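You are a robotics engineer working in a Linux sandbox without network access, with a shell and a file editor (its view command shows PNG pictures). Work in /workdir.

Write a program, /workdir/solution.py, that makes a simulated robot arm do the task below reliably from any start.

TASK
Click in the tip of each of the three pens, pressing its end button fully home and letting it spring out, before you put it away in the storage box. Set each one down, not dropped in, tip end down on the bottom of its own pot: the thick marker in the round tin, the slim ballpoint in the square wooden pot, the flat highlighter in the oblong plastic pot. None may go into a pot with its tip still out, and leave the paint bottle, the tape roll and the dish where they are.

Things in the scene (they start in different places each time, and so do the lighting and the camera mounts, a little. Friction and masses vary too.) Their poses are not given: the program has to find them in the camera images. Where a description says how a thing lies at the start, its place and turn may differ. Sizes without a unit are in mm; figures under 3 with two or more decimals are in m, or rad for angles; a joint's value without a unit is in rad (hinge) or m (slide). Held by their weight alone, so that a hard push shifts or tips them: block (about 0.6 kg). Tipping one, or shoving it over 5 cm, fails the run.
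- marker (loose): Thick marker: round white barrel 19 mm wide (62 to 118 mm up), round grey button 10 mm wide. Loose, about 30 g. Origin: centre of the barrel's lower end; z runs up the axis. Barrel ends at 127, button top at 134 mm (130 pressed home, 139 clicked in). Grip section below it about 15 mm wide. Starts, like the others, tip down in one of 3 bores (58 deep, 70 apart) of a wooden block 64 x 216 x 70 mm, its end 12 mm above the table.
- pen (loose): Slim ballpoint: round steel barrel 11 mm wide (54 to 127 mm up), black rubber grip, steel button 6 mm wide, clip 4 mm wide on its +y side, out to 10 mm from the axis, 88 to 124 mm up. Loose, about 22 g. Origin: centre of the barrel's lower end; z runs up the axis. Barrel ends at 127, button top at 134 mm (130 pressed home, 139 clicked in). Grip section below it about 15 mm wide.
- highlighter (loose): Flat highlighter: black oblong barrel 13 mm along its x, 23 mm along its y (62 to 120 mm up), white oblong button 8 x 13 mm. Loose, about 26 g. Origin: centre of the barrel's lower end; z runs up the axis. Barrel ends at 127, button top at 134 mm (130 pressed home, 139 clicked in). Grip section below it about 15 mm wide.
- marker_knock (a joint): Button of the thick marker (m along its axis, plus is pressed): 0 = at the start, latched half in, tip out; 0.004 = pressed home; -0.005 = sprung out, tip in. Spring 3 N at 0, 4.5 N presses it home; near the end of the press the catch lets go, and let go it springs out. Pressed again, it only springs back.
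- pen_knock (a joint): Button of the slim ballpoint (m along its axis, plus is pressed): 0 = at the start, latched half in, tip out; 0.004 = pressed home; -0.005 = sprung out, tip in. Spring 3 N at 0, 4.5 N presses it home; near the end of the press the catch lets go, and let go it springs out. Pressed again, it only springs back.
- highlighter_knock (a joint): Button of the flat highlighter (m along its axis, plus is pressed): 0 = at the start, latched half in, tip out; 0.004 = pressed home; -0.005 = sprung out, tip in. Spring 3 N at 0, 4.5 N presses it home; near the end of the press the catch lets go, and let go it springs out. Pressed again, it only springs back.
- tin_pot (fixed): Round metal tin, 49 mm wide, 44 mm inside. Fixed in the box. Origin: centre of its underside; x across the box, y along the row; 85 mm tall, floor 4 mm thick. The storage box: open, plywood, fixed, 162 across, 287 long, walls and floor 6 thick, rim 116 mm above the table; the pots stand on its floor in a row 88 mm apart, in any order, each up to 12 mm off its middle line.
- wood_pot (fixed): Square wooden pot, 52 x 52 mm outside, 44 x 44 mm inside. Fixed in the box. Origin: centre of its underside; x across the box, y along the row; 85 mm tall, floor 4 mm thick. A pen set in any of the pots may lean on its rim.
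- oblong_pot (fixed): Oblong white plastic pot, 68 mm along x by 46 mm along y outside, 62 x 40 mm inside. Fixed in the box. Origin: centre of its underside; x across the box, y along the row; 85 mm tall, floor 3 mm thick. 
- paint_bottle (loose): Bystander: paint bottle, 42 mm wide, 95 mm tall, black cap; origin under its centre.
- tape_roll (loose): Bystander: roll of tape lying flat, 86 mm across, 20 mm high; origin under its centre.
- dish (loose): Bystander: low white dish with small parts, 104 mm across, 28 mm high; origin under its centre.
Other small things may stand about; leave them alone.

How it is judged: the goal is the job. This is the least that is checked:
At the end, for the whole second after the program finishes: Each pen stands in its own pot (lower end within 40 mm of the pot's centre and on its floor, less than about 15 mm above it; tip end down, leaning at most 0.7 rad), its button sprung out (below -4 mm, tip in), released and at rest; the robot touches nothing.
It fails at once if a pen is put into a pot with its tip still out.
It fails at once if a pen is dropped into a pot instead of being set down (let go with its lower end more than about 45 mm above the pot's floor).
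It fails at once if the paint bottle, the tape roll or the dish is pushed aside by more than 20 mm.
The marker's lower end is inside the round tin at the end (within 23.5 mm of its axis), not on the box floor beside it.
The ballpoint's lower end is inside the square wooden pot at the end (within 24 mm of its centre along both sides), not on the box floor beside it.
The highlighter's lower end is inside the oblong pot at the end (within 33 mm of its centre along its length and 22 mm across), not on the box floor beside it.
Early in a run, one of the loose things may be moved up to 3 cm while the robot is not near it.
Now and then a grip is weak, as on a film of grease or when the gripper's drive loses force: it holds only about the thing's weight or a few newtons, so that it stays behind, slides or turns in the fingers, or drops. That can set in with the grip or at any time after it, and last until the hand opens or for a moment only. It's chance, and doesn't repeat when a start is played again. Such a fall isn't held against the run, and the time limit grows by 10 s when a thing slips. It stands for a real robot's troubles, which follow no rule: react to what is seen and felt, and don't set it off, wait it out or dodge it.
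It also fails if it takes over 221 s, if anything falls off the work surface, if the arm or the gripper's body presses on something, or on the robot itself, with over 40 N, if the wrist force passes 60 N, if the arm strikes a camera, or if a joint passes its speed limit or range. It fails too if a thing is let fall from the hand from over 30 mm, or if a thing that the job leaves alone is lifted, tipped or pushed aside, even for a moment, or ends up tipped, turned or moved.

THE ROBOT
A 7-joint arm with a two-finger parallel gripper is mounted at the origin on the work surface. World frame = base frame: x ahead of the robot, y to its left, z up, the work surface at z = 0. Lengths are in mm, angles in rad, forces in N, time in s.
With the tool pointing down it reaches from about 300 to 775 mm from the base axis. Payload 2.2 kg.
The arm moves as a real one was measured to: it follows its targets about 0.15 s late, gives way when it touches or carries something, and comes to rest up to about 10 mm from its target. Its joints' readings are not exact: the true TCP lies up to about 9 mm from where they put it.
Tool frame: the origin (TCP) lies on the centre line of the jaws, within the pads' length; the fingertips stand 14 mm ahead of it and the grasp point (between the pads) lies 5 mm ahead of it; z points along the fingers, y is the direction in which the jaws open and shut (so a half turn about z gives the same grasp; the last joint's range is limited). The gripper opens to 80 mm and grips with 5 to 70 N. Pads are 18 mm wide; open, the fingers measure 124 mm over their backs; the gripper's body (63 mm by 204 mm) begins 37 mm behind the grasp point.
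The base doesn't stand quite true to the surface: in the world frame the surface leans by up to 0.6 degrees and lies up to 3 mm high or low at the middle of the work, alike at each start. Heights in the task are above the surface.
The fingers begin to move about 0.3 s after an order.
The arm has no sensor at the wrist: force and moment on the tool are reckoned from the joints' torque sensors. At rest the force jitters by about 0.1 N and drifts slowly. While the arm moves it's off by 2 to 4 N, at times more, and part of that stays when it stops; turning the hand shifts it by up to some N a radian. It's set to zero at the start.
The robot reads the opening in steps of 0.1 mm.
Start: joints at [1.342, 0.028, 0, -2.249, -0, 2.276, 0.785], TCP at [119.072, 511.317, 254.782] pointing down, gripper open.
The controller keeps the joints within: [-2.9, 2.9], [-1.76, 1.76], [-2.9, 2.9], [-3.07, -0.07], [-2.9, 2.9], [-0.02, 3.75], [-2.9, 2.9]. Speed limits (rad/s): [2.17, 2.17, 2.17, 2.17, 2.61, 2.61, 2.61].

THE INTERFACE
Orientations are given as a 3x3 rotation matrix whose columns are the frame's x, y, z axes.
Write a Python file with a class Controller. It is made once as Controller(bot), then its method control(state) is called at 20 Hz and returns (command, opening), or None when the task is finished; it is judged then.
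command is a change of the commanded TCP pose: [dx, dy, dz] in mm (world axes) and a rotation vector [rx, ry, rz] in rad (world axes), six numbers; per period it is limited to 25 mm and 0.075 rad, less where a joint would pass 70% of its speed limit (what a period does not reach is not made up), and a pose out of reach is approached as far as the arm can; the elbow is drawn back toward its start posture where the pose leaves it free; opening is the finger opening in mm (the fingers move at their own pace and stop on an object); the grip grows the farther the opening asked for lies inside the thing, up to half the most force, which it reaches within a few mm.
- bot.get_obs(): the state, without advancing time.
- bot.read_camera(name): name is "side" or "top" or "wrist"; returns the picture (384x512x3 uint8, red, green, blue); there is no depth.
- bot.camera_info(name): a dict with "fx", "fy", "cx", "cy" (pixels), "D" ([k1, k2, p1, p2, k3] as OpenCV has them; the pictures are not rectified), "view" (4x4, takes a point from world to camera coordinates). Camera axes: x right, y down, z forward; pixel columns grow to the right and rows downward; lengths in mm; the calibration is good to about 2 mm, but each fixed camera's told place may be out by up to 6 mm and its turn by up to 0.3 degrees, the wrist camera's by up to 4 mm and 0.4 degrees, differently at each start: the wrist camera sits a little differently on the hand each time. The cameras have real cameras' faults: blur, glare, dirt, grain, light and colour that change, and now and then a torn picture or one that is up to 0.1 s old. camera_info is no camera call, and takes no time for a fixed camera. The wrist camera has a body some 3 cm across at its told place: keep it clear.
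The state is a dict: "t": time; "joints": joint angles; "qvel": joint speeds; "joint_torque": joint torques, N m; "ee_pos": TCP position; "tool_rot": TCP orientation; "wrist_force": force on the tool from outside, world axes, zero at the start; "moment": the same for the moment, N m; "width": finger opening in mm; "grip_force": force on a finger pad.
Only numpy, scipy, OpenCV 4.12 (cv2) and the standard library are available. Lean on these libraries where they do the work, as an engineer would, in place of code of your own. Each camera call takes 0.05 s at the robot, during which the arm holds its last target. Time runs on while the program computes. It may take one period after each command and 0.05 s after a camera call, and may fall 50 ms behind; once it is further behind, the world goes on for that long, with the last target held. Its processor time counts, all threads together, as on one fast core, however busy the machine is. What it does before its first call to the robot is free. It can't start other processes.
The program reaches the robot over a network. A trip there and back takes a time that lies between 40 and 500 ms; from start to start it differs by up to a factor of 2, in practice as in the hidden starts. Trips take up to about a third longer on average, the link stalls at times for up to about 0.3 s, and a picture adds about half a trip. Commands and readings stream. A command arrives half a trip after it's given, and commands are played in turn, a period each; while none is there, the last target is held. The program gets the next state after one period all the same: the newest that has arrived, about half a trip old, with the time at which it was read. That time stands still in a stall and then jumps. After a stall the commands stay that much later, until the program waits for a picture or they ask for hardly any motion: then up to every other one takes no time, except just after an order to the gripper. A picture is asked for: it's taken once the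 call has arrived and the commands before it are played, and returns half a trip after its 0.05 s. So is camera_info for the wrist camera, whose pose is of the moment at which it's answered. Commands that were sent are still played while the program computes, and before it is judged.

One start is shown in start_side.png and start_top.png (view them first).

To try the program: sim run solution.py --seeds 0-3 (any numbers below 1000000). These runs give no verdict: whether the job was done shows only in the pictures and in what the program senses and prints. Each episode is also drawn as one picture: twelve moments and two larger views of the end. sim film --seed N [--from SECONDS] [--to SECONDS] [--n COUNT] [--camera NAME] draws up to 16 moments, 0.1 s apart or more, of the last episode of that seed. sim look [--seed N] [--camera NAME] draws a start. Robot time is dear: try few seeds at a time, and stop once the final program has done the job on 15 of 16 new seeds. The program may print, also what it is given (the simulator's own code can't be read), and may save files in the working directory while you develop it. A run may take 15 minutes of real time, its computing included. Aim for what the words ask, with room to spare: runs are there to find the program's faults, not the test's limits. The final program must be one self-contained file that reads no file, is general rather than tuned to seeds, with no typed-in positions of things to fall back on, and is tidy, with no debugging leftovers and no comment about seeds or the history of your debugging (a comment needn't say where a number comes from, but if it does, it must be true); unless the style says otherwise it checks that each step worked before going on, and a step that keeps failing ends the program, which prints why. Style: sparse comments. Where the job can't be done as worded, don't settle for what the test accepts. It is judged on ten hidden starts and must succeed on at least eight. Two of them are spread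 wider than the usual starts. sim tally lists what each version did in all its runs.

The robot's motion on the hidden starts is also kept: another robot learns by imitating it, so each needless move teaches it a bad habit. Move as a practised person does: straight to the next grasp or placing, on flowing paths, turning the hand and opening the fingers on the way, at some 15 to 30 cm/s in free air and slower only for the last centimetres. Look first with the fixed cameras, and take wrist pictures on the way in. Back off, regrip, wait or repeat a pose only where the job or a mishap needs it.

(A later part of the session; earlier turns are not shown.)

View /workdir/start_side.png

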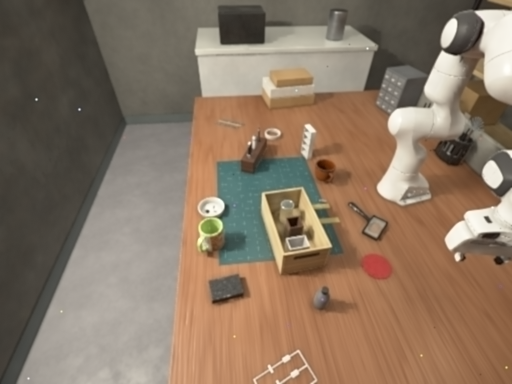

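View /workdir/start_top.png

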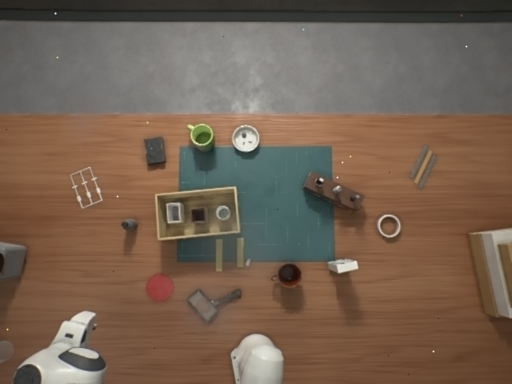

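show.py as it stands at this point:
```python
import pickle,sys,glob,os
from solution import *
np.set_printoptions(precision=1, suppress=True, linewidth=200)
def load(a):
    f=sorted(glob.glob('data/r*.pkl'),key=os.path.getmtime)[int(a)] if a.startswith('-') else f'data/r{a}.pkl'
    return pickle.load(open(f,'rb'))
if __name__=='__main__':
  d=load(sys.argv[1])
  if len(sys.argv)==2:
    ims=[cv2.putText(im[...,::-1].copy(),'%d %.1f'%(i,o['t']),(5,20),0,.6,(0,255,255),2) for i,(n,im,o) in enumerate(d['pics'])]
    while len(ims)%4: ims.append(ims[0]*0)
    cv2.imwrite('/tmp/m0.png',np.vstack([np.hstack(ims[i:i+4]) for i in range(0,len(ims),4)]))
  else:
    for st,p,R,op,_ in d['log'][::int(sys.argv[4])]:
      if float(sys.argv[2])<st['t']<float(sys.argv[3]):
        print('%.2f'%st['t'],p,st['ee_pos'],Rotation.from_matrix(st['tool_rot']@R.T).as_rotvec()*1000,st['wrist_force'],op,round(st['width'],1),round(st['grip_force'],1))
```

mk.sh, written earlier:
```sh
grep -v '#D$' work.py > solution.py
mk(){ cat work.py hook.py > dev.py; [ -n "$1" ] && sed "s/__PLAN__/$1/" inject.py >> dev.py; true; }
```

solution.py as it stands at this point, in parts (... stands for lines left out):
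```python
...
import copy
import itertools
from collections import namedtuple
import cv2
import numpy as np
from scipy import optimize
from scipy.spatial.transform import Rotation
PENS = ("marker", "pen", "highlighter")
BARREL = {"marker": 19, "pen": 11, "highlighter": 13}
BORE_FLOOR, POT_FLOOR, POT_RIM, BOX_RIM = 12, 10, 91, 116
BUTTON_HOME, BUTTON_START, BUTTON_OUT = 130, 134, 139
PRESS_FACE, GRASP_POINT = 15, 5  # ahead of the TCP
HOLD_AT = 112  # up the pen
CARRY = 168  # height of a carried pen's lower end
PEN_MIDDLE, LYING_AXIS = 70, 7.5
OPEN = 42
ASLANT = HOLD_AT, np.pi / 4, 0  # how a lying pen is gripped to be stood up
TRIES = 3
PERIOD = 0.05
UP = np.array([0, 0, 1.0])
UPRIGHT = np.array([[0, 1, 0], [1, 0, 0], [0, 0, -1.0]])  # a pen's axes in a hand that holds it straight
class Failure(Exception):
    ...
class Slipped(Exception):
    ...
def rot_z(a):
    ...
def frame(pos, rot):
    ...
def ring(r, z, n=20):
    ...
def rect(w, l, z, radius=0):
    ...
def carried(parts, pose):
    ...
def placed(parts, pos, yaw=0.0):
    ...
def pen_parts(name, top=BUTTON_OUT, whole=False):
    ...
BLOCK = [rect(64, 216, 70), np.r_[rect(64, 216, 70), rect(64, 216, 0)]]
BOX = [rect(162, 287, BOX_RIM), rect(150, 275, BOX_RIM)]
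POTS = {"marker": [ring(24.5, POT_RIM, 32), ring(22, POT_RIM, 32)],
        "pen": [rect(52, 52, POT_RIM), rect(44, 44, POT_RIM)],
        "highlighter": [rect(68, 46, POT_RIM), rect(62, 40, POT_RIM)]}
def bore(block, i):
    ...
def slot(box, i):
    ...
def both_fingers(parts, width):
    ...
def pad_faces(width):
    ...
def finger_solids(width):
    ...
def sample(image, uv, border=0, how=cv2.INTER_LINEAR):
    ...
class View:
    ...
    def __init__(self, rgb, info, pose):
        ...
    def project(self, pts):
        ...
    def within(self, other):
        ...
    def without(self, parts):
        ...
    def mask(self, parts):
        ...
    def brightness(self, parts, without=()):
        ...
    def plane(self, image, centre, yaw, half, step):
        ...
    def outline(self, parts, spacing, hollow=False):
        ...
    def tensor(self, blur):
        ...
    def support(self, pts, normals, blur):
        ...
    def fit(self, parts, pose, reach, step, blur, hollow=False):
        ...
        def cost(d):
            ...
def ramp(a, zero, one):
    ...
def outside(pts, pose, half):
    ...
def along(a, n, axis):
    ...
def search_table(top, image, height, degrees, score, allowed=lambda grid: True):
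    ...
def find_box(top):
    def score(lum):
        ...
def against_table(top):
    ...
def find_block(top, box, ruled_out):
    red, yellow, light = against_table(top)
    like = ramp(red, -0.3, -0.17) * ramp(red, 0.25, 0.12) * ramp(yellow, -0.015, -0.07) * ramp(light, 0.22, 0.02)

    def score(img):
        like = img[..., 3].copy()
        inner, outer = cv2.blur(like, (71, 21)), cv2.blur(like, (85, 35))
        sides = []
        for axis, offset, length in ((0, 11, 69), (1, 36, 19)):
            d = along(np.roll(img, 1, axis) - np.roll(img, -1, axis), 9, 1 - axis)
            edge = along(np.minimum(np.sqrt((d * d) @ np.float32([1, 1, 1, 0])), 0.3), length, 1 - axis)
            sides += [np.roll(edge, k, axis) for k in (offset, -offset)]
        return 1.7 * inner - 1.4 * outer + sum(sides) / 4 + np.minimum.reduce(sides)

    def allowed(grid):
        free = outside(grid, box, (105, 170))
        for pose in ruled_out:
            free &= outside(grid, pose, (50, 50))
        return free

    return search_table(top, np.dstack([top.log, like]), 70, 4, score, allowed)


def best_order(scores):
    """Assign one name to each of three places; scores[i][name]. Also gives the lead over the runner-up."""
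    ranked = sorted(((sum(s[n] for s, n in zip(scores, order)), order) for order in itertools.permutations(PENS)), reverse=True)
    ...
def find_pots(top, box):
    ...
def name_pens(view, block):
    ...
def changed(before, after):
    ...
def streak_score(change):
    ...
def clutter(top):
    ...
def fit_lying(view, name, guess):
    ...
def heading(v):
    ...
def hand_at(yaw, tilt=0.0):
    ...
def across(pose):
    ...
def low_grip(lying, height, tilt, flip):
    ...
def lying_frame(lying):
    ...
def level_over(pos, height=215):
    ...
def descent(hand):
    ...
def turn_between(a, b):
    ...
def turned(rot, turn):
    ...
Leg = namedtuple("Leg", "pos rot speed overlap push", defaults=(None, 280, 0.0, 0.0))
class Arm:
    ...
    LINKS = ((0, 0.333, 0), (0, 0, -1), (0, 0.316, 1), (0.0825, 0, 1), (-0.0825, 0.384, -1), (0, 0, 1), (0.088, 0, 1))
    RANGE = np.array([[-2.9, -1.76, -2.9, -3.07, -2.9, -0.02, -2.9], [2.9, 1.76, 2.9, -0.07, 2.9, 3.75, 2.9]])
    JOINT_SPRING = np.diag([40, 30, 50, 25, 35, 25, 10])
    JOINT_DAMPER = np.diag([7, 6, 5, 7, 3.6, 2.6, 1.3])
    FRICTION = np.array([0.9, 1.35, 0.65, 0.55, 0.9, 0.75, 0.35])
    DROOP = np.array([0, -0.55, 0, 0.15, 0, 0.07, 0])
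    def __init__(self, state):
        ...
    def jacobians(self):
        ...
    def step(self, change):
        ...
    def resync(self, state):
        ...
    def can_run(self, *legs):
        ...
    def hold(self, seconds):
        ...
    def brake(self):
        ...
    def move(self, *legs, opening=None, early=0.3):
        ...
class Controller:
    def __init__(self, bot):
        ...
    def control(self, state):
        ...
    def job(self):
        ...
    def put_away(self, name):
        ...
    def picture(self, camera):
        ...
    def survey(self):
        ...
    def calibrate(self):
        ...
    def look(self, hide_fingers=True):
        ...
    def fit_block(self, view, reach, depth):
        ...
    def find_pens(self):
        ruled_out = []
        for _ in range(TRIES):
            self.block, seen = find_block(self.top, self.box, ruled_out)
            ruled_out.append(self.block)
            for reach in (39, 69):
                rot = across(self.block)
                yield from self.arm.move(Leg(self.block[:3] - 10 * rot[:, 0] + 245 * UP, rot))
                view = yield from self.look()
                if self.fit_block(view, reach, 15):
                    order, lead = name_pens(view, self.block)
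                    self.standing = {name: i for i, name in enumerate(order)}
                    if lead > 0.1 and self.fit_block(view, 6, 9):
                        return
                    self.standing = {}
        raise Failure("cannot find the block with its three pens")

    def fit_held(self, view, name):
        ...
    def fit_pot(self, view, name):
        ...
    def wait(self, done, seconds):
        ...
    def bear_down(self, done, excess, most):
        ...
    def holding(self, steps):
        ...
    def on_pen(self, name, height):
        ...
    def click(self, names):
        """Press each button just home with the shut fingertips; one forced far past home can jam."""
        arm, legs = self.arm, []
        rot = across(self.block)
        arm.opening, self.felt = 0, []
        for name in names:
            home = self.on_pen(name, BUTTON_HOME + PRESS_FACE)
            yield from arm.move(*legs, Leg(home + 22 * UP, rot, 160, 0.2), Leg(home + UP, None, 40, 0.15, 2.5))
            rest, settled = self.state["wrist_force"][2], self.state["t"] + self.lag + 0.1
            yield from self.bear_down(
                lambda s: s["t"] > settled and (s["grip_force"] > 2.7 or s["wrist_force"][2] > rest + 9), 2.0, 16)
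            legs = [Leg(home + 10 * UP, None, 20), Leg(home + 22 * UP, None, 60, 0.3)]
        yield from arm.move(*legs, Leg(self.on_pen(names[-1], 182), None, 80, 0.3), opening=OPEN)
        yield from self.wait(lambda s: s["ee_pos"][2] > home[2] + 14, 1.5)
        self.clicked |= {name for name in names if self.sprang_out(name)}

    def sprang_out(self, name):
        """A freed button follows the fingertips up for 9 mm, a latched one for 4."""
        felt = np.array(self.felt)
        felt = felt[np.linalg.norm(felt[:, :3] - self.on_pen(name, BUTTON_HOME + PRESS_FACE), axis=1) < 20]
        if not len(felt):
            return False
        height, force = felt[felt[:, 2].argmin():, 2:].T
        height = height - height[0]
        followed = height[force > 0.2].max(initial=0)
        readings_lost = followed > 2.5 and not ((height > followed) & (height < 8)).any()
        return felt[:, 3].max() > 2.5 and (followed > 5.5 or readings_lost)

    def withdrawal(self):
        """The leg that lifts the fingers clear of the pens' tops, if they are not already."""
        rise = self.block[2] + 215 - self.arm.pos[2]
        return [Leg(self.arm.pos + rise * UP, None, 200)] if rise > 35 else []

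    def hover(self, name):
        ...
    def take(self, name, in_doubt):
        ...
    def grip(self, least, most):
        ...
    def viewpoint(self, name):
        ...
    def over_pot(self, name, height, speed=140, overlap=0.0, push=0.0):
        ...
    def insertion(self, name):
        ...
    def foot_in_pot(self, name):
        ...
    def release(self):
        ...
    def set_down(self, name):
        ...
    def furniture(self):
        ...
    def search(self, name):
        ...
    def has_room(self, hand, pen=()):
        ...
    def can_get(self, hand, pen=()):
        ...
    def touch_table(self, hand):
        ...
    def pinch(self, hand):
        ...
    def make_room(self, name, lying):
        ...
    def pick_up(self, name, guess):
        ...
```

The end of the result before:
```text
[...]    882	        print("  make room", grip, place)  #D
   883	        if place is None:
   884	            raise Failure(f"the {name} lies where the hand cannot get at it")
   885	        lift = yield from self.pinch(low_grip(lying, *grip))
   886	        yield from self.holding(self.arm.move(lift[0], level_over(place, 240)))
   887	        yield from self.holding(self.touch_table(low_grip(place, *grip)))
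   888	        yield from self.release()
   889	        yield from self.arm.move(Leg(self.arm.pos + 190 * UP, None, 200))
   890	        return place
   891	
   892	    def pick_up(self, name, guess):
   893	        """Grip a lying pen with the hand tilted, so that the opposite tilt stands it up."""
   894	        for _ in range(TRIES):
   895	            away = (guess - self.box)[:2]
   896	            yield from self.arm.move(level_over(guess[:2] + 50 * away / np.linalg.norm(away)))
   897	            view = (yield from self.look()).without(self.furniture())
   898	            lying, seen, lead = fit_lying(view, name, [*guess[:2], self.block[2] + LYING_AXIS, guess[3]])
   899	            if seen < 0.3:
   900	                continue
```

```bash
cd /workdir && sed -n 900,940p work.py; cat t18.py; python3 t18.py 2>&1 | tail -70; sim tally | tail -30
```

```text
                continue
            hand = low_grip(lying, *ASLANT)
            if lead > 0.05 and self.can_get(hand):
                break
            guess = yield from self.make_room(name, lying)
        else:
            raise Failure(f"cannot pick up the fallen {name}")
        self.held = np.linalg.inv(hand) @ lying_frame(lying)
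        for yaw in self.box[3] + np.array([np.pi, 0, 2.6, -2.6, 0.5, -0.5]):
            self.stance = hand_at(yaw, 0.14 - np.pi / 4) @ self.held[:3, :3]
            if self.arm.can_run(self.viewpoint(name), *self.insertion(name)):
                return (yield from self.pinch(hand))
        raise Failure(f"cannot reach the pot with the {name} held aslant")
from show import *
np.set_printoptions(precision=1)
for f in sorted(glob.glob('data/r1*.pkl'),key=os.path.getmtime):
    d=pickle.load(open(f,'rb')); A=np.array([[l[0]['t'],*l[0]['ee_pos'],l[0]['grip_force'],l[0]['width'],*l[0]['wrist_force'],*(l[0]['ee_pos']-l[1])] for l in d['log']])
    on=(A[:,4]>0.05)&(A[:,5]<1); idx=np.flatnonzero(on)
    for g in np.split(idx,np.flatnonzero(np.diff(idx)>6)+1):
        if len(g)<8: continue
        a=A[g]; k=a[:,3].argmin(); lo=a[k,3]; up=a[k:]
        at=lambda F:(a[np.argmax(a[:,4]>F),3]-lo) if (a[:,4]>F).any() else np.nan
        print(f[6:10],'%.0f'%a[0,0],'first %.1f..%.1f'%(a[0,3]-lo,A[g[0]-1,3]-lo),'at2.3 %.1f at2.7 %.1f max %.1f'%(at(2.3),at(2.7),a[:,4].max()),'up %.1f'%(up[:,3].max()-lo),'slide',a[k,1:3]-a[0,1:3],'Flat',a[k,6:8]-A[g[0]-6:g[0],6:8].mean(0),'dur %.1f'%(a[k,0]-a[0,0]),'<<<' if up[:,3].max()-lo<5.3 else '')
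1121 6 first 3.3..5.9 at2.3 1.9 at2.7 1.7 max 3.5 up 8.0 slide [-0.5 -1. ] Flat [ 0.  -0.9] dur 1.0 
1121 9 first 3.7..7.2 at2.3 2.0 at2.7 2.0 max 3.7 up 7.3 slide [0.5 0.4] Flat [0.2 0.6] dur 1.5 
1121 12 first 2.9..4.8 at2.3 1.9 at2.7 1.7 max 3.7 up 7.3 slide [-0.5  0.7] Flat [ 0.9 -0. ] dur 1.6 
1123 7 first 4.1..7.0 at2.3 2.6 at2.7 2.6 max 3.3 up 7.2 slide [-0.2 -0.5] Flat [ 0.3 -0.3] dur 1.3 
1123 10 first 3.0..5.1 at2.3 3.0 at2.7 1.6 max 3.9 up 8.9 slide [-0.9 -0.2] Flat [ 1.8 -0.7] dur 1.7 
1123 14 first 3.4..5.7 at2.3 2.4 at2.7 2.2 max 4.1 up 9.2 slide [-0.7 -0.2] Flat [ 0.1 -0.7] dur 1.7 
1109 8 first 3.2..8.6 at2.3 1.1 at2.7 1.0 max 3.1 up 8.1 slide [ 1.  -0.2] Flat [-0.2 -1.8] dur 1.2 
1109 11 first 4.9..7.1 at2.3 2.1 at2.7 1.8 max 4.7 up 6.8 slide [-0.8  0. ] Flat [1.3 0.5] dur 1.9 
1109 15 first 4.7..7.0 at2.3 2.5 at2.7 1.7 max 3.5 up 7.9 slide [-0.7  0. ] Flat [0.3 0.1] dur 1.6 
1109 44 first 5.2..6.0 at2.3 1.0 at2.7 0.8 max 3.8 up 7.3 slide [-1.1  0.3] Flat [-1.5 -1.1] dur 2.1 
1081 9 first 3.5..6.5 at2.3 1.7 at2.7 1.7 max 3.8 up 7.2 slide [ 1.2 -0.4] Flat [ 0.3 -2.2] dur 0.6 
1081 12 first 2.9..5.7 at2.3 1.4 at2.7 1.4 max 4.1 up 7.9 slide [0.5 0.5] Flat [ 0.6 -0.6] dur 1.9 
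1081 15 first 4.5..6.9 at2.3 1.9 at2.7 1.7 max 3.8 up 4.5 slide [ 0.4 -0. ] Flat [ 0.6 -0.1] dur 1.4 <<<
1081 20 first 4.4..5.7 at2.3 0.2 at2.7 0.2 max 4.1 up 8.2 slide [-1.  -0.2] Flat [0.2 0.1] dur 2.8 
1025 7 first 4.9..8.1 at2.3 2.6 at2.7 1.3 max 3.6 up 8.5 slide [-0.7  0.2] Flat [0.6 0.8] dur 1.6 
1025 10 first 3.5..5.0 at2.3 1.7 at2.7 1.5 max 4.2 up 9.0 slide [-1.4 -0.6] Flat [-0.1 -0.7] dur 1.3 
1025 14 first 4.8..8.3 at2.3 2.9 at2.7 1.3 max 4.7 up 8.7 slide [-1.3 -0.4] Flat [ 0.2 -1. ] dur 1.3 
1124 7 first 2.5..4.7 at2.3 1.5 at2.7 1.4 max 3.1 up 6.2 slide [-0.2  0.3] Flat [-0.1  0.7] dur 1.3 
1124 10 first 3.0..5.6 at2.3 3.0 at2.7 1.4 max 3.6 up 8.5 slide [-1.3 -0.6] Flat [ 0.1 -0.5] dur 1.6 
1124 14 first 3.0..5.1 at2.3 3.0 at2.7 0.5 max 4.0 up 8.0 slide [-1.5 -0.5] Flat [ 0.9 -0.8] dur 1.8 
1068 7 first 2.2..4.5 at2.3 2.2 at2.7 1.3 max 3.1 up 8.0 slide [-0.3  0.3] Flat [0.  0.7] dur 1.3 
1068 10 first 2.0..4.9 at2.3 2.0 at2.7 1.3 max 3.6 up 8.4 slide [-0.7 -0.3] Flat [ 0.5 -0.2] dur 1.3 
1068 13 first 2.9..5.4 at2.3 2.5 at2.7 0.9 max 4.0 up 6.3 slide [-1.2 -0.4] Flat [ 0.6 -1. ] dur 1.7 
1135 7 first 2.6..5.0 at2.3 1.2 at2.7 1.0 max 3.3 up 6.1 slide [0.2 0.4] Flat [ 0.3 -0.1] dur 1.6 
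1135 10 first 2.9..5.2 at2.3 1.9 at2.7 1.7 max 3.6 up 8.7 slide [-0.5 -0.1] Flat [ 0.7 -0. ] dur 1.7 
1135 14 first 2.8..5.4 at2.3 1.5 at2.7 1.3 max 4.0 up 7.0 slide [-1.  -0.5] Flat [ 0. -0.] dur 1.7 
1118 9 first 1.8..4.9 at2.3 0.1 at2.7 0.0 max 2.9 up 2.0 slide [ 0. -2.] Flat [-0.7  0.6] dur 0.2 <<<
1118 12 first 4.6..7.4 at2.3 1.9 at2.7 1.0 max 4.2 up 8.5 slide [-0.9  1. ] Flat [-0.8  0.1] dur 3.2 
1118 17 first 4.1..5.5 at2.3 2.0 at2.7 1.8 max 4.2 up 6.5 slide [-0.4  0.3] Flat [1.  0.2] dur 2.4 
1118 53 first 3.3..5.5 at2.3 1.6 at2.7 1.5 max 3.2 up 8.8 slide [-0.2 -0.1] Flat [ 0.5 -0.3] dur 1.7 
1007 8 first 3.0..5.3 at2.3 2.2 at2.7 2.2 max 4.1 up 9.0 slide [ 0.9 -0.7] Flat [-0.9  0.4] dur 0.5 
1007 11 first 2.9..6.7 at2.3 2.9 at2.7 2.9 max 4.0 up 7.5 slide [-0.5 -0. ] Flat [ 0.7 -0.9] dur 1.5 
1007 14 first 4.6..7.7 at2.3 2.4 at2.7 2.4 max 4.5 up 8.4 slide [ 0.8 -0.4] Flat [ 0.6 -0.6] dur 1.1 
1043 9 first 1.8..6.3 at2.3 1.8 at2.7 1.6 max 2.9 up 8.7 slide [-0.1  0.1] Flat [-0.8 -0.2] dur 0.6 
1043 12 first 4.9..7.3 at2.3 2.8 at2.7 2.8 max 3.5 up 9.6 slide [-0.1  0.4] Flat [-0.4 -0.8] dur 1.4 
1043 16 first 4.2..6.7 at2.3 2.2 at2.7 2.2 max 4.2 up 7.5 slide [-0.1  0.1] Flat [ 1.5 -0.1] dur 1.3 
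1023 9 first 4.8..6.9 at2.3 2.7 at2.7 1.2 max 3.5 up 7.0 slide [-1.  1.] Flat [-0.1 -1.2] dur 3.0 
1023 15 first 3.5..4.9 at2.3 2.2 at2.7 2.0 max 3.5 up 5.8 slide [-1.5  0.4] Flat [1.2 0.5] dur 2.7 
1023 19 first 3.2..6.3 at2.3 2.4 at2.7 1.2 max 4.6 up 8.2 slide [-1.2  0.6] Flat [ 0.8 -0.2] dur 2.4 
1049 8 first 3.5..5.8 at2.3 2.5 at2.7 1.5 max 3.4 up 8.7 slide [-0.2 -0.8] Flat [-0.9  0.3] dur 1.5 
1049 11 first 4.0..5.7 at2.3 1.4 at2.7 1.3 max 3.6 up 7.2 slide [-0.   0.5] Flat [ 0.3 -1.5] dur 2.3 
1049 16 first 3.3..5.0 at2.3 2.3 at2.7 1.7 max 3.6 up 7.8 slide [-0.8 -0.2] Flat [0.2 0.3] dur 2.6 
1016 9 first 4.5..6.8 at2.3 2.2 at2.7 1.6 max 3.5 up 8.4 slide [-0.9  0.8] Flat [ 0.6 -1.1] dur 2.3 
1016 13 first 4.9..8.5 at2.3 2.7 at2.7 2.5 max 4.3 up 4.0 slide [-0.8  0.6] Flat [-0.1 -0.2] dur 2.1 <<<
1016 18 first 4.5..6.7 at2.3 2.4 at2.7 1.4 max 4.1 up 8.8 slide [-0.2  0.2] Flat [0.5 0.9] dur 2.4 
1016 79 first 3.6..6.2 at2.3 1.8 at2.7 1.7 max 5.1 up 9.3 slide [-0.5 -0.2] Flat [-0.1  0.4] dur 1.5 
version 1, probe.py: 1 runs, on seeds 0; peak wrist force 0 N, highest fall 0 mm, largest shift of a thing to be left alone 0 mm
version 2, ex1.py: 2 runs, on seeds 2-3; peak wrist force 2 N, highest fall 0 mm, largest shift of a thing to be left alone 0 mm
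version 3, dev.py: 1 runs, on seeds 3; peak wrist force 12 N, highest fall 0 mm, largest shift of a thing to be left alone 24 mm
version 4, dev.py: 3 runs, on seeds 3-5; peak wrist force 26 N, highest fall 0 mm, largest shift of a thing to be left alone 3 mm
version 5, dev.py: 4 runs, on seeds 4-7; peak wrist force 9 N, highest fall 0 mm, largest shift of a thing to be left alone 0 mm
version 6, dev.py: 1 runs, on seeds 14; peak wrist force 8 N, highest fall 99 mm, largest shift of a thing to be left alone 0 mm
version 7, dev.py: 1 runs, on seeds 14; peak wrist force 8 N, highest fall 136 mm, largest shift of a thing to be left alone 0 mm
version 8, dev.py: 1 runs, on seeds 14; peak wrist force 16 N, highest fall 136 mm, largest shift of a thing to be left alone 0 mm
version 9, dev.py: 3 runs, on seeds 2,11,13; peak wrist force 11 N, highest fall 0 mm, largest shift of a thing to be left alone 0 mm
version 10, dev.py: 2 runs, on seeds 25,29; peak wrist force 7 N, highest fall 133 mm, largest shift of a thing to be left alone 0 mm
version 11, dev.py: 2 runs, on seeds 71,81; peak wrist force 14 N, highest fall 143 mm, largest shift of a thing to be left alone 0 mm
The program as it stands hasn't run.
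```

```bash
cd /workdir && python3 - <<'E'
s=open('work.py').read()
old=s[s.index("        followed = height[force > 0.2]"):s.index("    def withdrawal")]
s=s.replace(old,"        return felt[:, 3].max() > 2.5 and ((height > 5.3) & (force > 0.2) & (force < 1.4)).any()\n\n")
s=s.replace('s["grip_force"] > 2.7 or','s["grip_force"] > 2.9 or')
s=s.replace("self.block, seen = find_block(self.top, self.box, ruled_out)\n            print(\"block\", self.block, round(seen, 2))  #D","self.block = find_block(self.top, self.box, ruled_out)\n            print(\"block\", self.block)  #D")
s=s.replace("70, 4, score, allowed)","70, 4, score, allowed)[0]")
open('work.py','w').write(s)
E
. ./mk.sh; python3 -m pyflakes solution.py 2>&1 | head; grep -n "print\|#" solution.py; wc solution.py
cat > t19.py <<'E'
from show import *
for f in sorted(glob.glob('data/r1*.pkl'),key=os.path.getmtime):
    d=pickle.load(open(f,'rb')); A=np.array([[l[0]['t'],*l[0]['ee_pos'],l[0]['grip_force'],l[0]['width']] for l in d['log']])
    on=(A[:,4]>0.05)&(A[:,5]<1); idx=np.flatnonzero(on)
    for g in np.split(idx,np.flatnonzero(np.diff(idx)>6)+1):
        if len(g)<8: continue
        a=A[g]; k=a[:,3].argmin(); h=a[k:,3]-a[k,3]; F=a[k:,4]
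        ok=(h>5.3)&(F>0.2)&(F<1.4)
        print(f[6:10],len(set(a[k:,0][ok])),'%.1f'%h.max(),end=' | ')
E
python3 t19.py
```

```text
15:PRESS_FACE, GRASP_POINT = 15, 5  # ahead of the TCP
16:HOLD_AT = 112  # up the pen
17:CARRY = 168  # height of a carried pen's lower end
20:ASLANT = HOLD_AT, np.pi / 4, 0  # how a lying pen is gripped to be stood up
24:UPRIGHT = np.array([[0, 1, 0], [1, 0, 0], [0, 0, -1.0]])  # a pen's axes in a hand that holds it straight
333:    change = cv2.GaussianBlur(change - np.median(change, 1, keepdims=True), (0, 0), 0.8)  # flicker runs along rows
410:# Speed in mm/s, overlap with the leg before in s, downward push at the end in N.
524:            print("Stopped:", why)
536:        print("All three pens are clicked in and put away.")
553:                print(f"The {name} slipped.")
563:    # Seeing
601:        view.hidden[-22:] = 1  # the gripper's body
659:    # Feeling
683:    # Acting
730:                print(f"Pressing the {name} again.")
801:    # After a fall
823:        print(f"The {name} fell into its own pot.")
  894  5260 42463 solution.py
1121 2 8.0 | 1121 1 7.3 | 1121 1 7.3 | 1123 2 7.2 | 1123 2 8.9 | 1123 2 9.2 | 1109 2 8.1 | 1109 1 6.8 | 1109 2 7.9 | 1109 1 7.3 | 1081 2 7.2 | 1081 2 7.9 | 1081 0 4.5 | 1081 1 8.2 | 1025 3 8.5 | 1025 2 9.0 | 1025 2 8.7 | 1124 1 6.2 | 1124 2 8.5 | 1124 1 8.0 | 1068 2 8.0 | 1068 2 8.4 | 1068 1 6.3 | 1135 1 6.1 | 1135 2 8.7 | 1135 1 7.0 | 1118 0 2.0 | 1118 2 8.5 | 1118 1 6.5 | 1118 3 8.8 | 1007 4 9.0 | 1007 2 7.5 | 1007 2 8.4 | 1043 3 8.7 | 1043 1 9.6 | 1043 2 7.5 | 1023 1 7.0 | 1023 1 5.8 | 1023 2 8.2 | 1049 2 8.7 | 1049 1 7.2 | 1049 2 7.8 | 1016 2 8.4 | 1016 0 4.0 | 1016 2 8.8 | 1016 2 9.3 |
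```

```bash
cd /workdir && sed -i 's/Leg(home + 22 \* UP, None, 60, 0.3)\]/Leg(home + 22 * UP, None, 60, 0.15)]/' work.py && . ./mk.sh && grep -n "home + 22" solution.py && time sim run solution.py --seeds 100-103
```

```text
695:            yield from arm.move(*legs, Leg(home + 22 * UP, rot, 160, 0.2), Leg(home + UP, None, 40, 0.15, 2.5))
699:            legs = [Leg(home + 10 * UP, None, 20), Leg(home + 22 * UP, None, 60, 0.15)]
seed 100: ran (61.62 s, 1.25 s of it while the program computed)
  peaks (forces smoothed over 0.04 s; joint_speed as a share of its limit): {'wrist_N': 10.14, 'joint_speed': 0.43}
  printed:
    All three pens are clicked in and put away.
seed 101: ran (55.84 s, 1.31 s of it while the program computed)
  peaks (forces smoothed over 0.04 s; joint_speed as a share of its limit): {'wrist_N': 9.08, 'joint_speed': 0.27}
  printed:
    Pressing the pen again.
    All three pens are clicked in and put away.
seed 102: ran (56.24 s, 1.21 s of it while the program computed)
  peaks (forces smoothed over 0.04 s; joint_speed as a share of its limit): {'wrist_N': 7.14, 'joint_speed': 0.35}
  printed:
    All three pens are clicked in and put away.
seed 103: ran (54.23 s, 1.2 s of it while the program computed)
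  peaks (forces smoothed over 0.04 s; joint_speed as a share of its limit): {'wrist_N': 8.3, 'joint_speed': 0.38}
  printed:
    All three pens are clicked in and put away.
seed 100 drawn, picture: /workdir/pics/film_25_100.png
seed 101 drawn, picture: /workdir/pics/film_25_101.png
seed 102 drawn, picture: /workdir/pics/film_25_102.png
seed 103 drawn, picture: /workdir/pics/film_25_103.png
4 run

real	0m49.069s
user	0m0.016s
sys	0m0.008s
```

View /workdir/pics/film_25_100.png

View /workdir/pics/film_25_101.png

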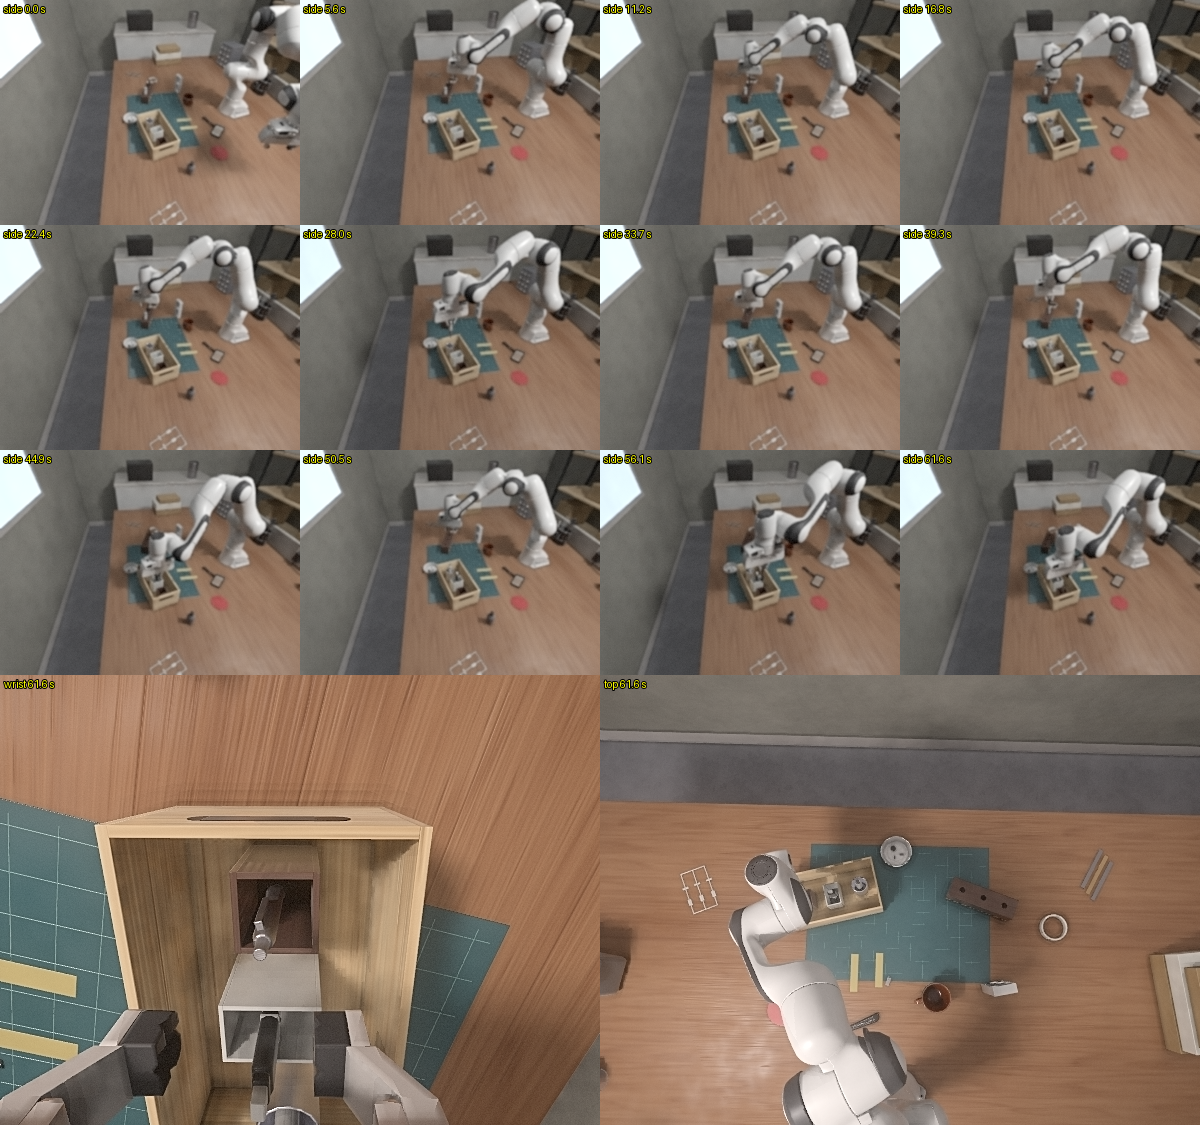

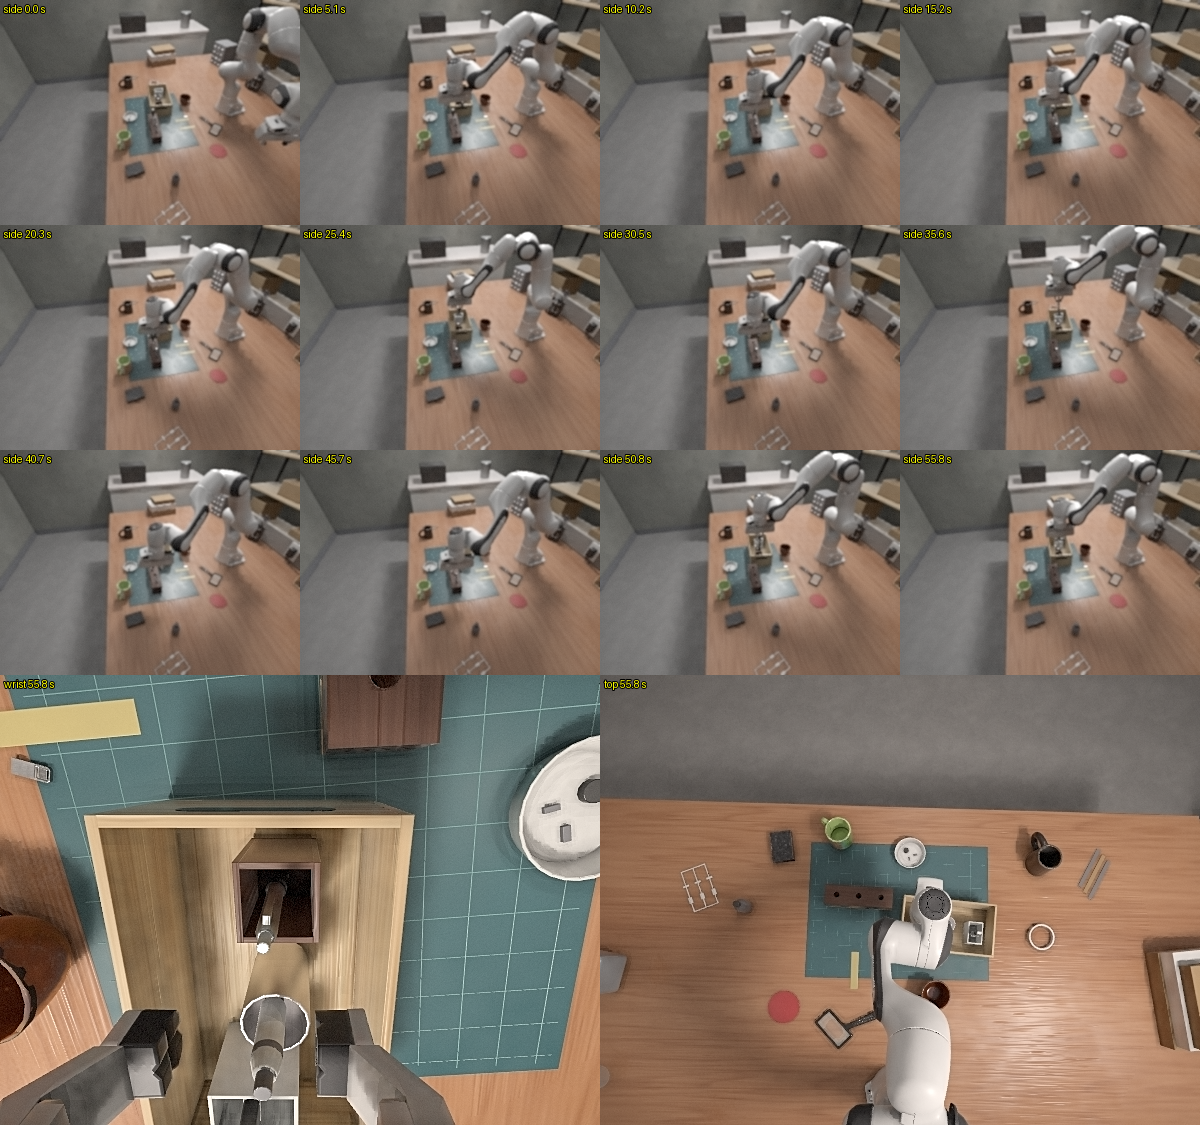

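```bash
cd /workdir && cat > ends.py <<'E'
import sys,glob,cv2,numpy as np
rows=[]
for s in sys.argv[1:]:
    f=sorted(glob.glob(f'pics/film_*_{s}.png'),key=lambda p:int(p.split('_')[1]))
    f=[p for p in f if cv2.imread(p).shape[:2]==(1125,1200)][0]
    im=cv2.imread(f)[675:].copy(); cv2.putText(im,s,(520,30),0,1,(0,255,255),2); rows.append(im)
cv2.imwrite('/tmp/ends.png',np.vstack(rows))
E
python3 ends.py 102 103; sim film --seed 101 --camera wrist --from 4 --to 50 --n 16
```

View /tmp/ends.png

```text
picture: /workdir/pics/part_3_101.png
```

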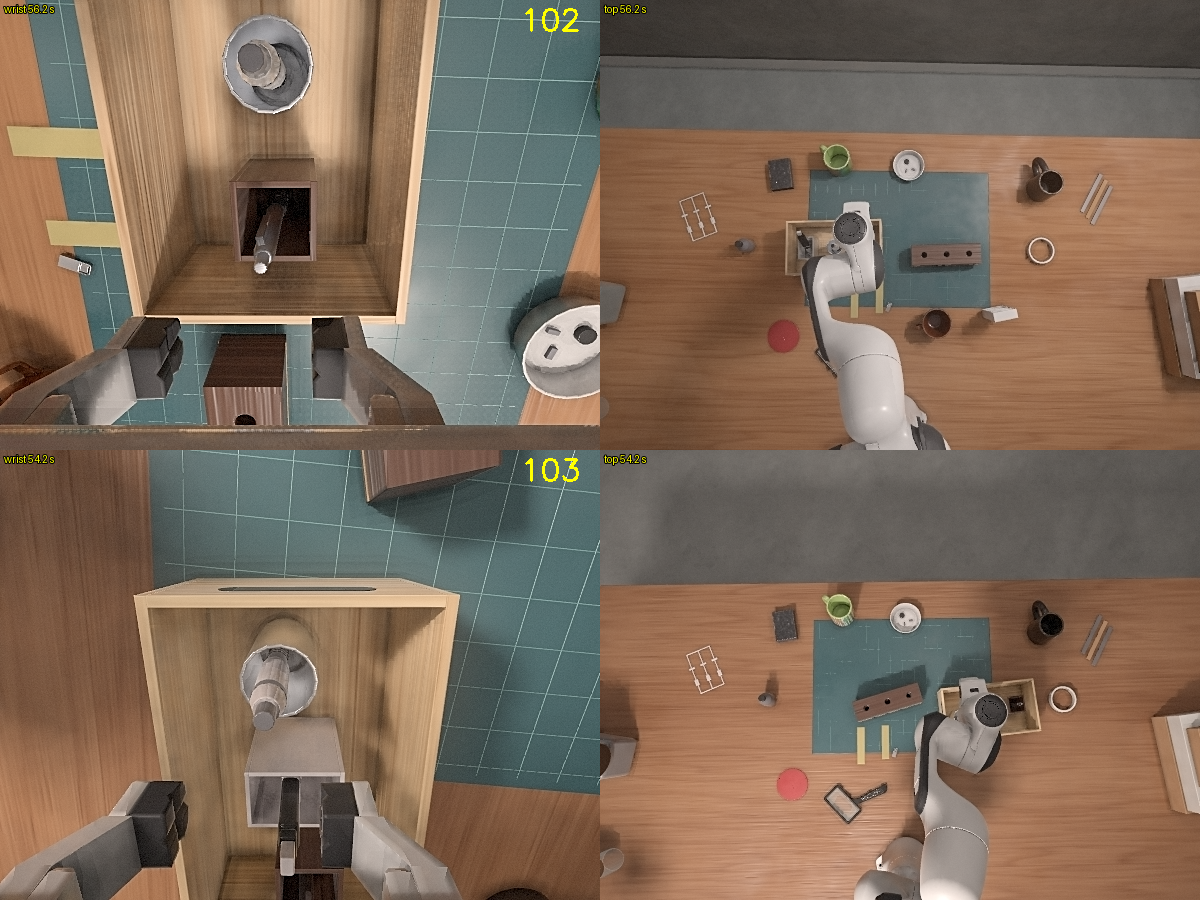

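View /workdir/pics/part_3_101.png

```bash
cd /workdir && sim run solution.py --seeds 104-107 && python3 ends.py 104 105 106 107
```

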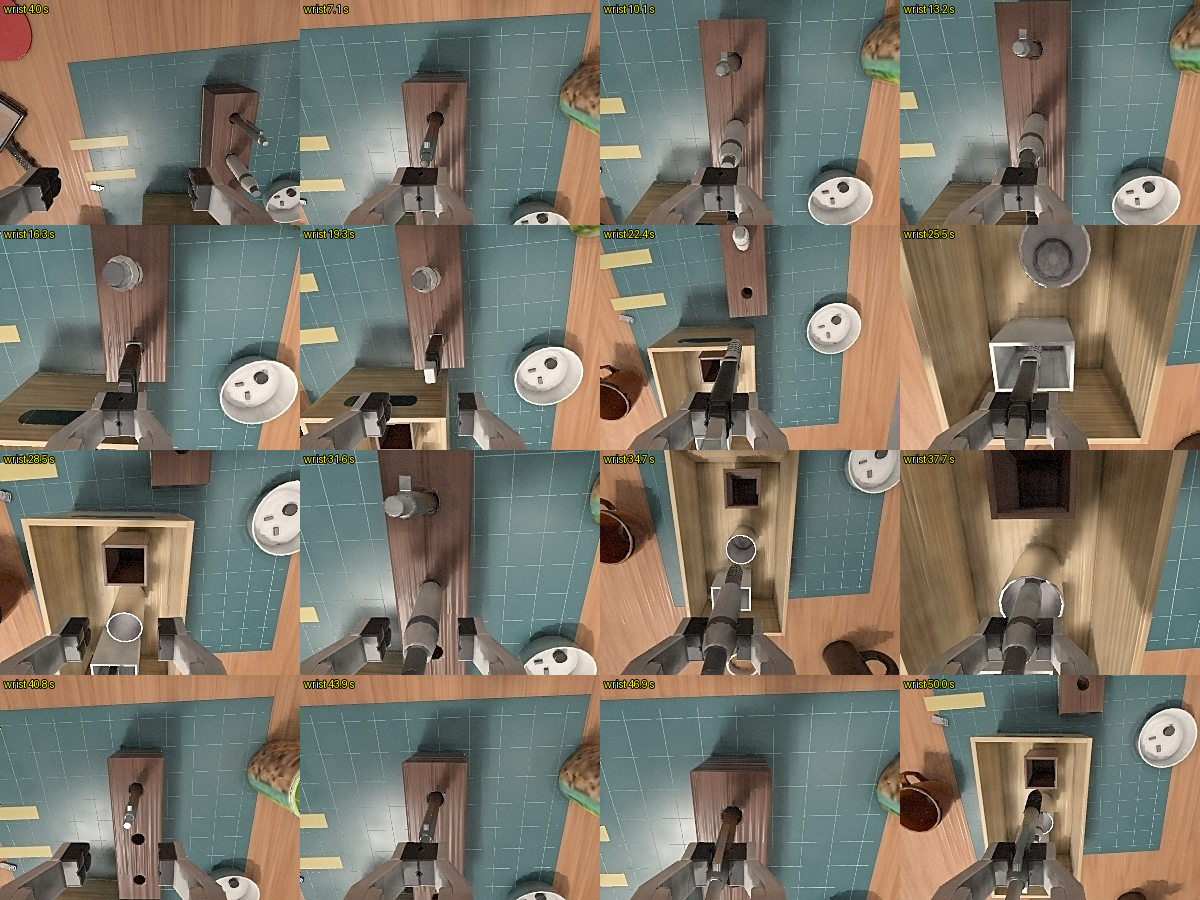

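```text
seed 104: ran (61.61 s, 1.32 s of it while the program computed)
  peaks (forces smoothed over 0.04 s; joint_speed as a share of its limit): {'wrist_N': 9.73, 'joint_speed': 0.39}
  printed:
    All three pens are clicked in and put away.
seed 105: ran (52.33 s, 1.36 s of it while the program computed)
  peaks (forces smoothed over 0.04 s; joint_speed as a share of its limit): {'wrist_N': 10.13, 'joint_speed': 0.35}
  printed:
    All three pens are clicked in and put away.
seed 106: ran (26.82 s, 1.15 s of it while the program computed)
  peaks (forces smoothed over 0.04 s; joint_speed as a share of its limit): {'wrist_N': 8.16, 'joint_speed': 0.46}
  printed:
    Stopped: cannot get the marker into its pot
seed 107: ran (56.71 s, 1.29 s of it while the program computed)
  peaks (forces smoothed over 0.04 s; joint_speed as a share of its limit): {'wrist_N': 8.59, 'joint_speed': 0.39}
  printed:
    All three pens are clicked in and put away.
seed 104 drawn, picture: /workdir/pics/film_29_104.png
seed 105 drawn, picture: /workdir/pics/film_29_105.png
seed 106 drawn, picture: /workdir/pics/film_29_106.png
seed 107 drawn, picture: /workdir/pics/film_29_107.png
4 run
```

View /tmp/ends.png

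```bash
cd /workdir && . ./mk.sh && mk && sim run dev.py --seeds 106 && python3 show.py -1
```

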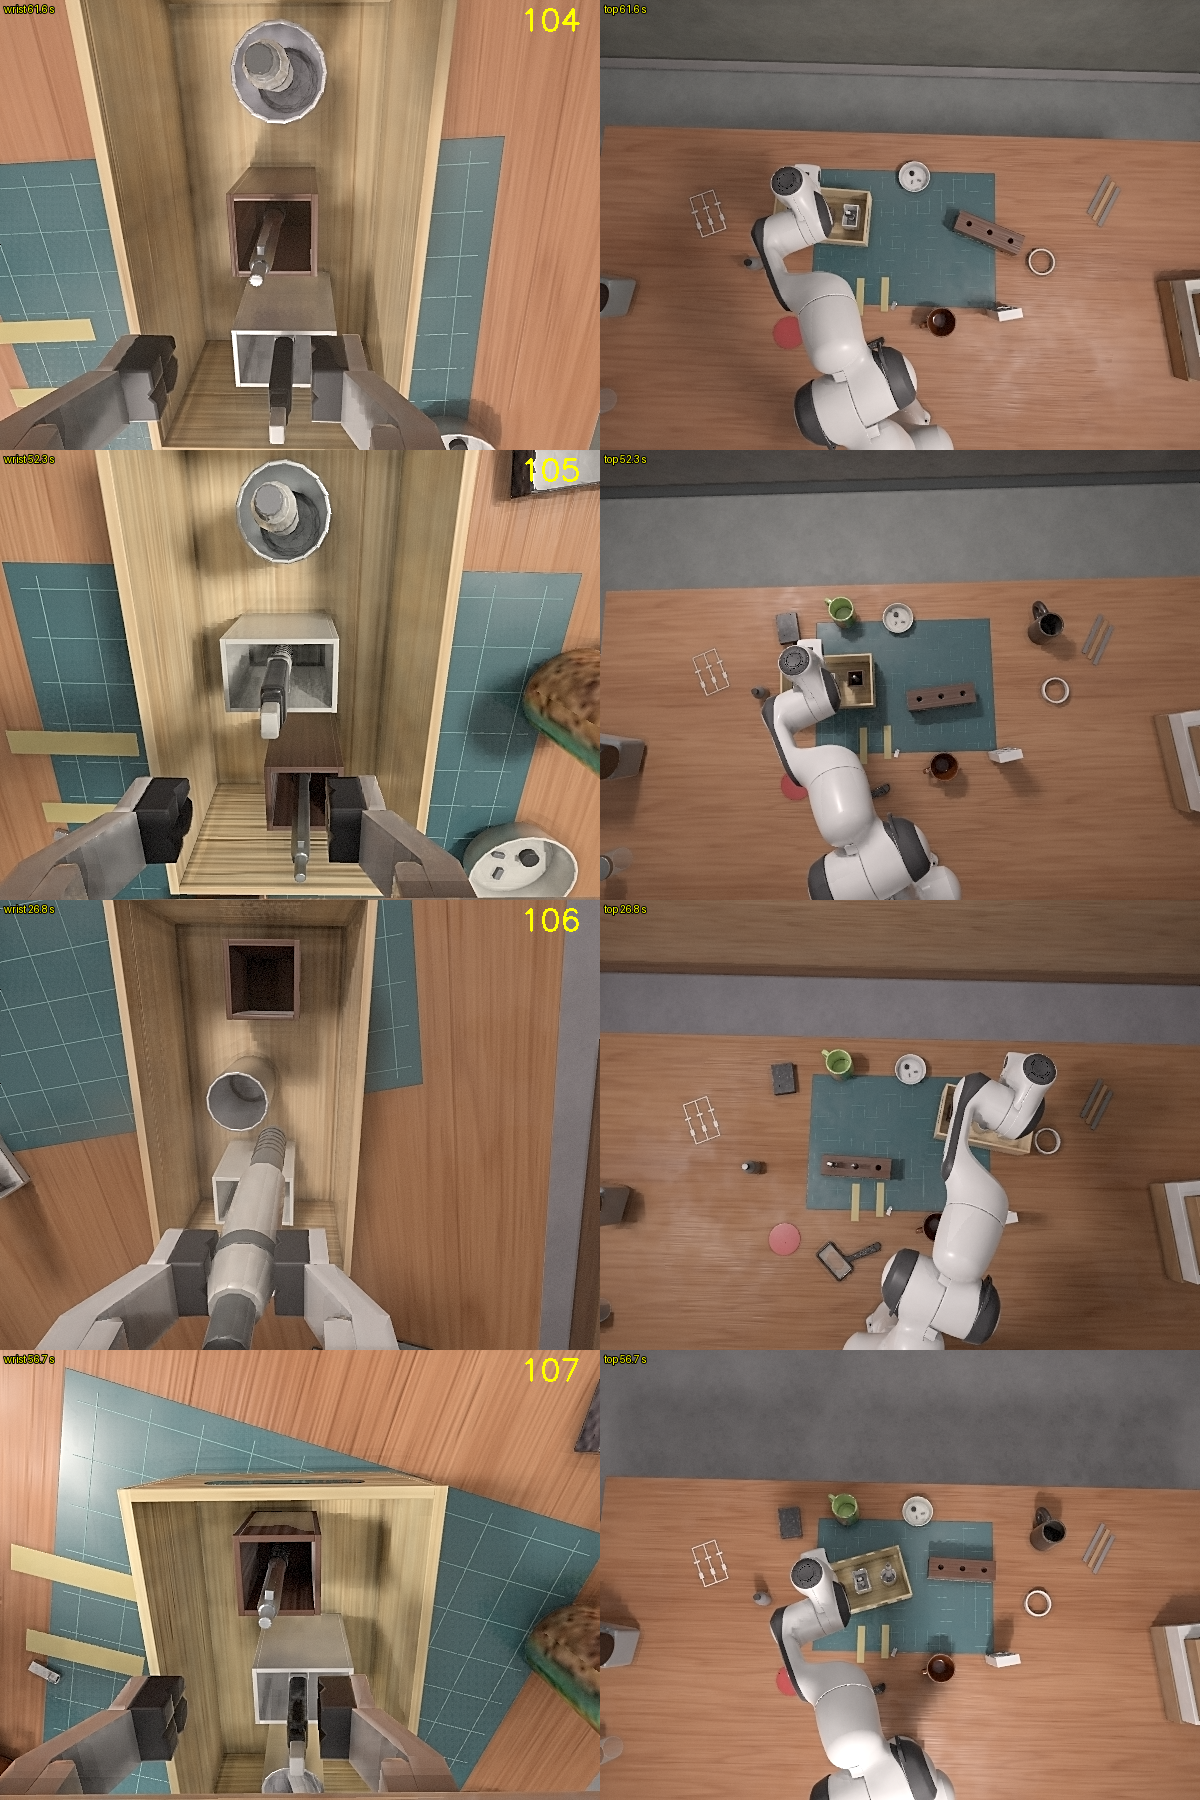

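```text
seed 106: ran (26.77 s, 1.17 s of it while the program computed)
  peaks (forces smoothed over 0.04 s; joint_speed as a share of its limit): {'wrist_N': 7.35, 'joint_speed': 0.46}
  printed:
    data/r103463881.pkl
    survey [ 625.28 -267.88    0.     -0.17] 0.14 ['highlighter', 'marker', 'pen'] 0.29
    calibrate [-0.48  0.06 -3.04  0.  ] 0.72 lag 0.61
    block [469.5  130.04   0.    -0.03]
    look 5.2 [ 3.16  0.57 -0.51]
      block [474.68 128.42   3.93  -0.04] 0.78
    ('marker', 'pen', 'highlighter') 0.62
      block [474.39 128.12   3.8   -0.04] 0.72
      click highlighter [-0.54 -0.32 -0.73] max 3.6 1.9:1.7 2.4:1.6 5.1:1.3 6.9:1.2 8.4:1.0 9.7:0.0 10.8:0.0 11.4:0.0 11.8:0.0 12.6:0.0
      click pen [-1.68 -0.2  -1.68] max 3.7 1.3:1.7 3.1:1.5 4.8:1.4 6.9:1.1 8.8:1.0 10.1:0.0 11.9:0.0 12.8:0.0
      click marker [-1.98  0.49 -2.35] max 3.9 1.4:1.7 2.4:1.6 5.0:1.3 6.9:1.1 9.2:0.9 11.1:0.0 12.3:0.0
    look 18.0 [-0.93  0.98  2.56]
      block [473.99 129.5    2.69  -0.04] 0.79
      pen marker [-0.12  0.25  0.    0.  ] 0.86
      grip 20.1 [-0.82  0.02  4.59] 18.1 35
    look 23.6 [ 3.14  0.04 -1.2 ]
      held 0.56 [ 0.59  0.13  0.   -0.02] 0.56 18.1 35
      pot [ -4.99 -17.37   2.47  -0.01] 0.69 [-7.12 -5.67  0.  ] 0.08
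    look 24.4 [ 3.06 -0.05 -1.32]
      held 0.57 [ 0.64  0.12  0.   -0.02] 0.57 18.1 35
      pot [ -4.01 -14.85   2.6   -0.02] 0.68 [-6.41 -7.2   0.  ] 0.08
    look 25.2 [ 3.01  0.   -1.66]
      held 0.57 [ 0.64  0.1   0.   -0.02] 0.57 18.1 35
      pot [ -4.05 -14.83   2.19  -0.02] 0.69 [-6.62 -7.17  0.  ] 0.08
    Stopped: cannot get the marker into its pot
seed 106 drawn, picture: /workdir/pics/film_30_106.png
1 run
```

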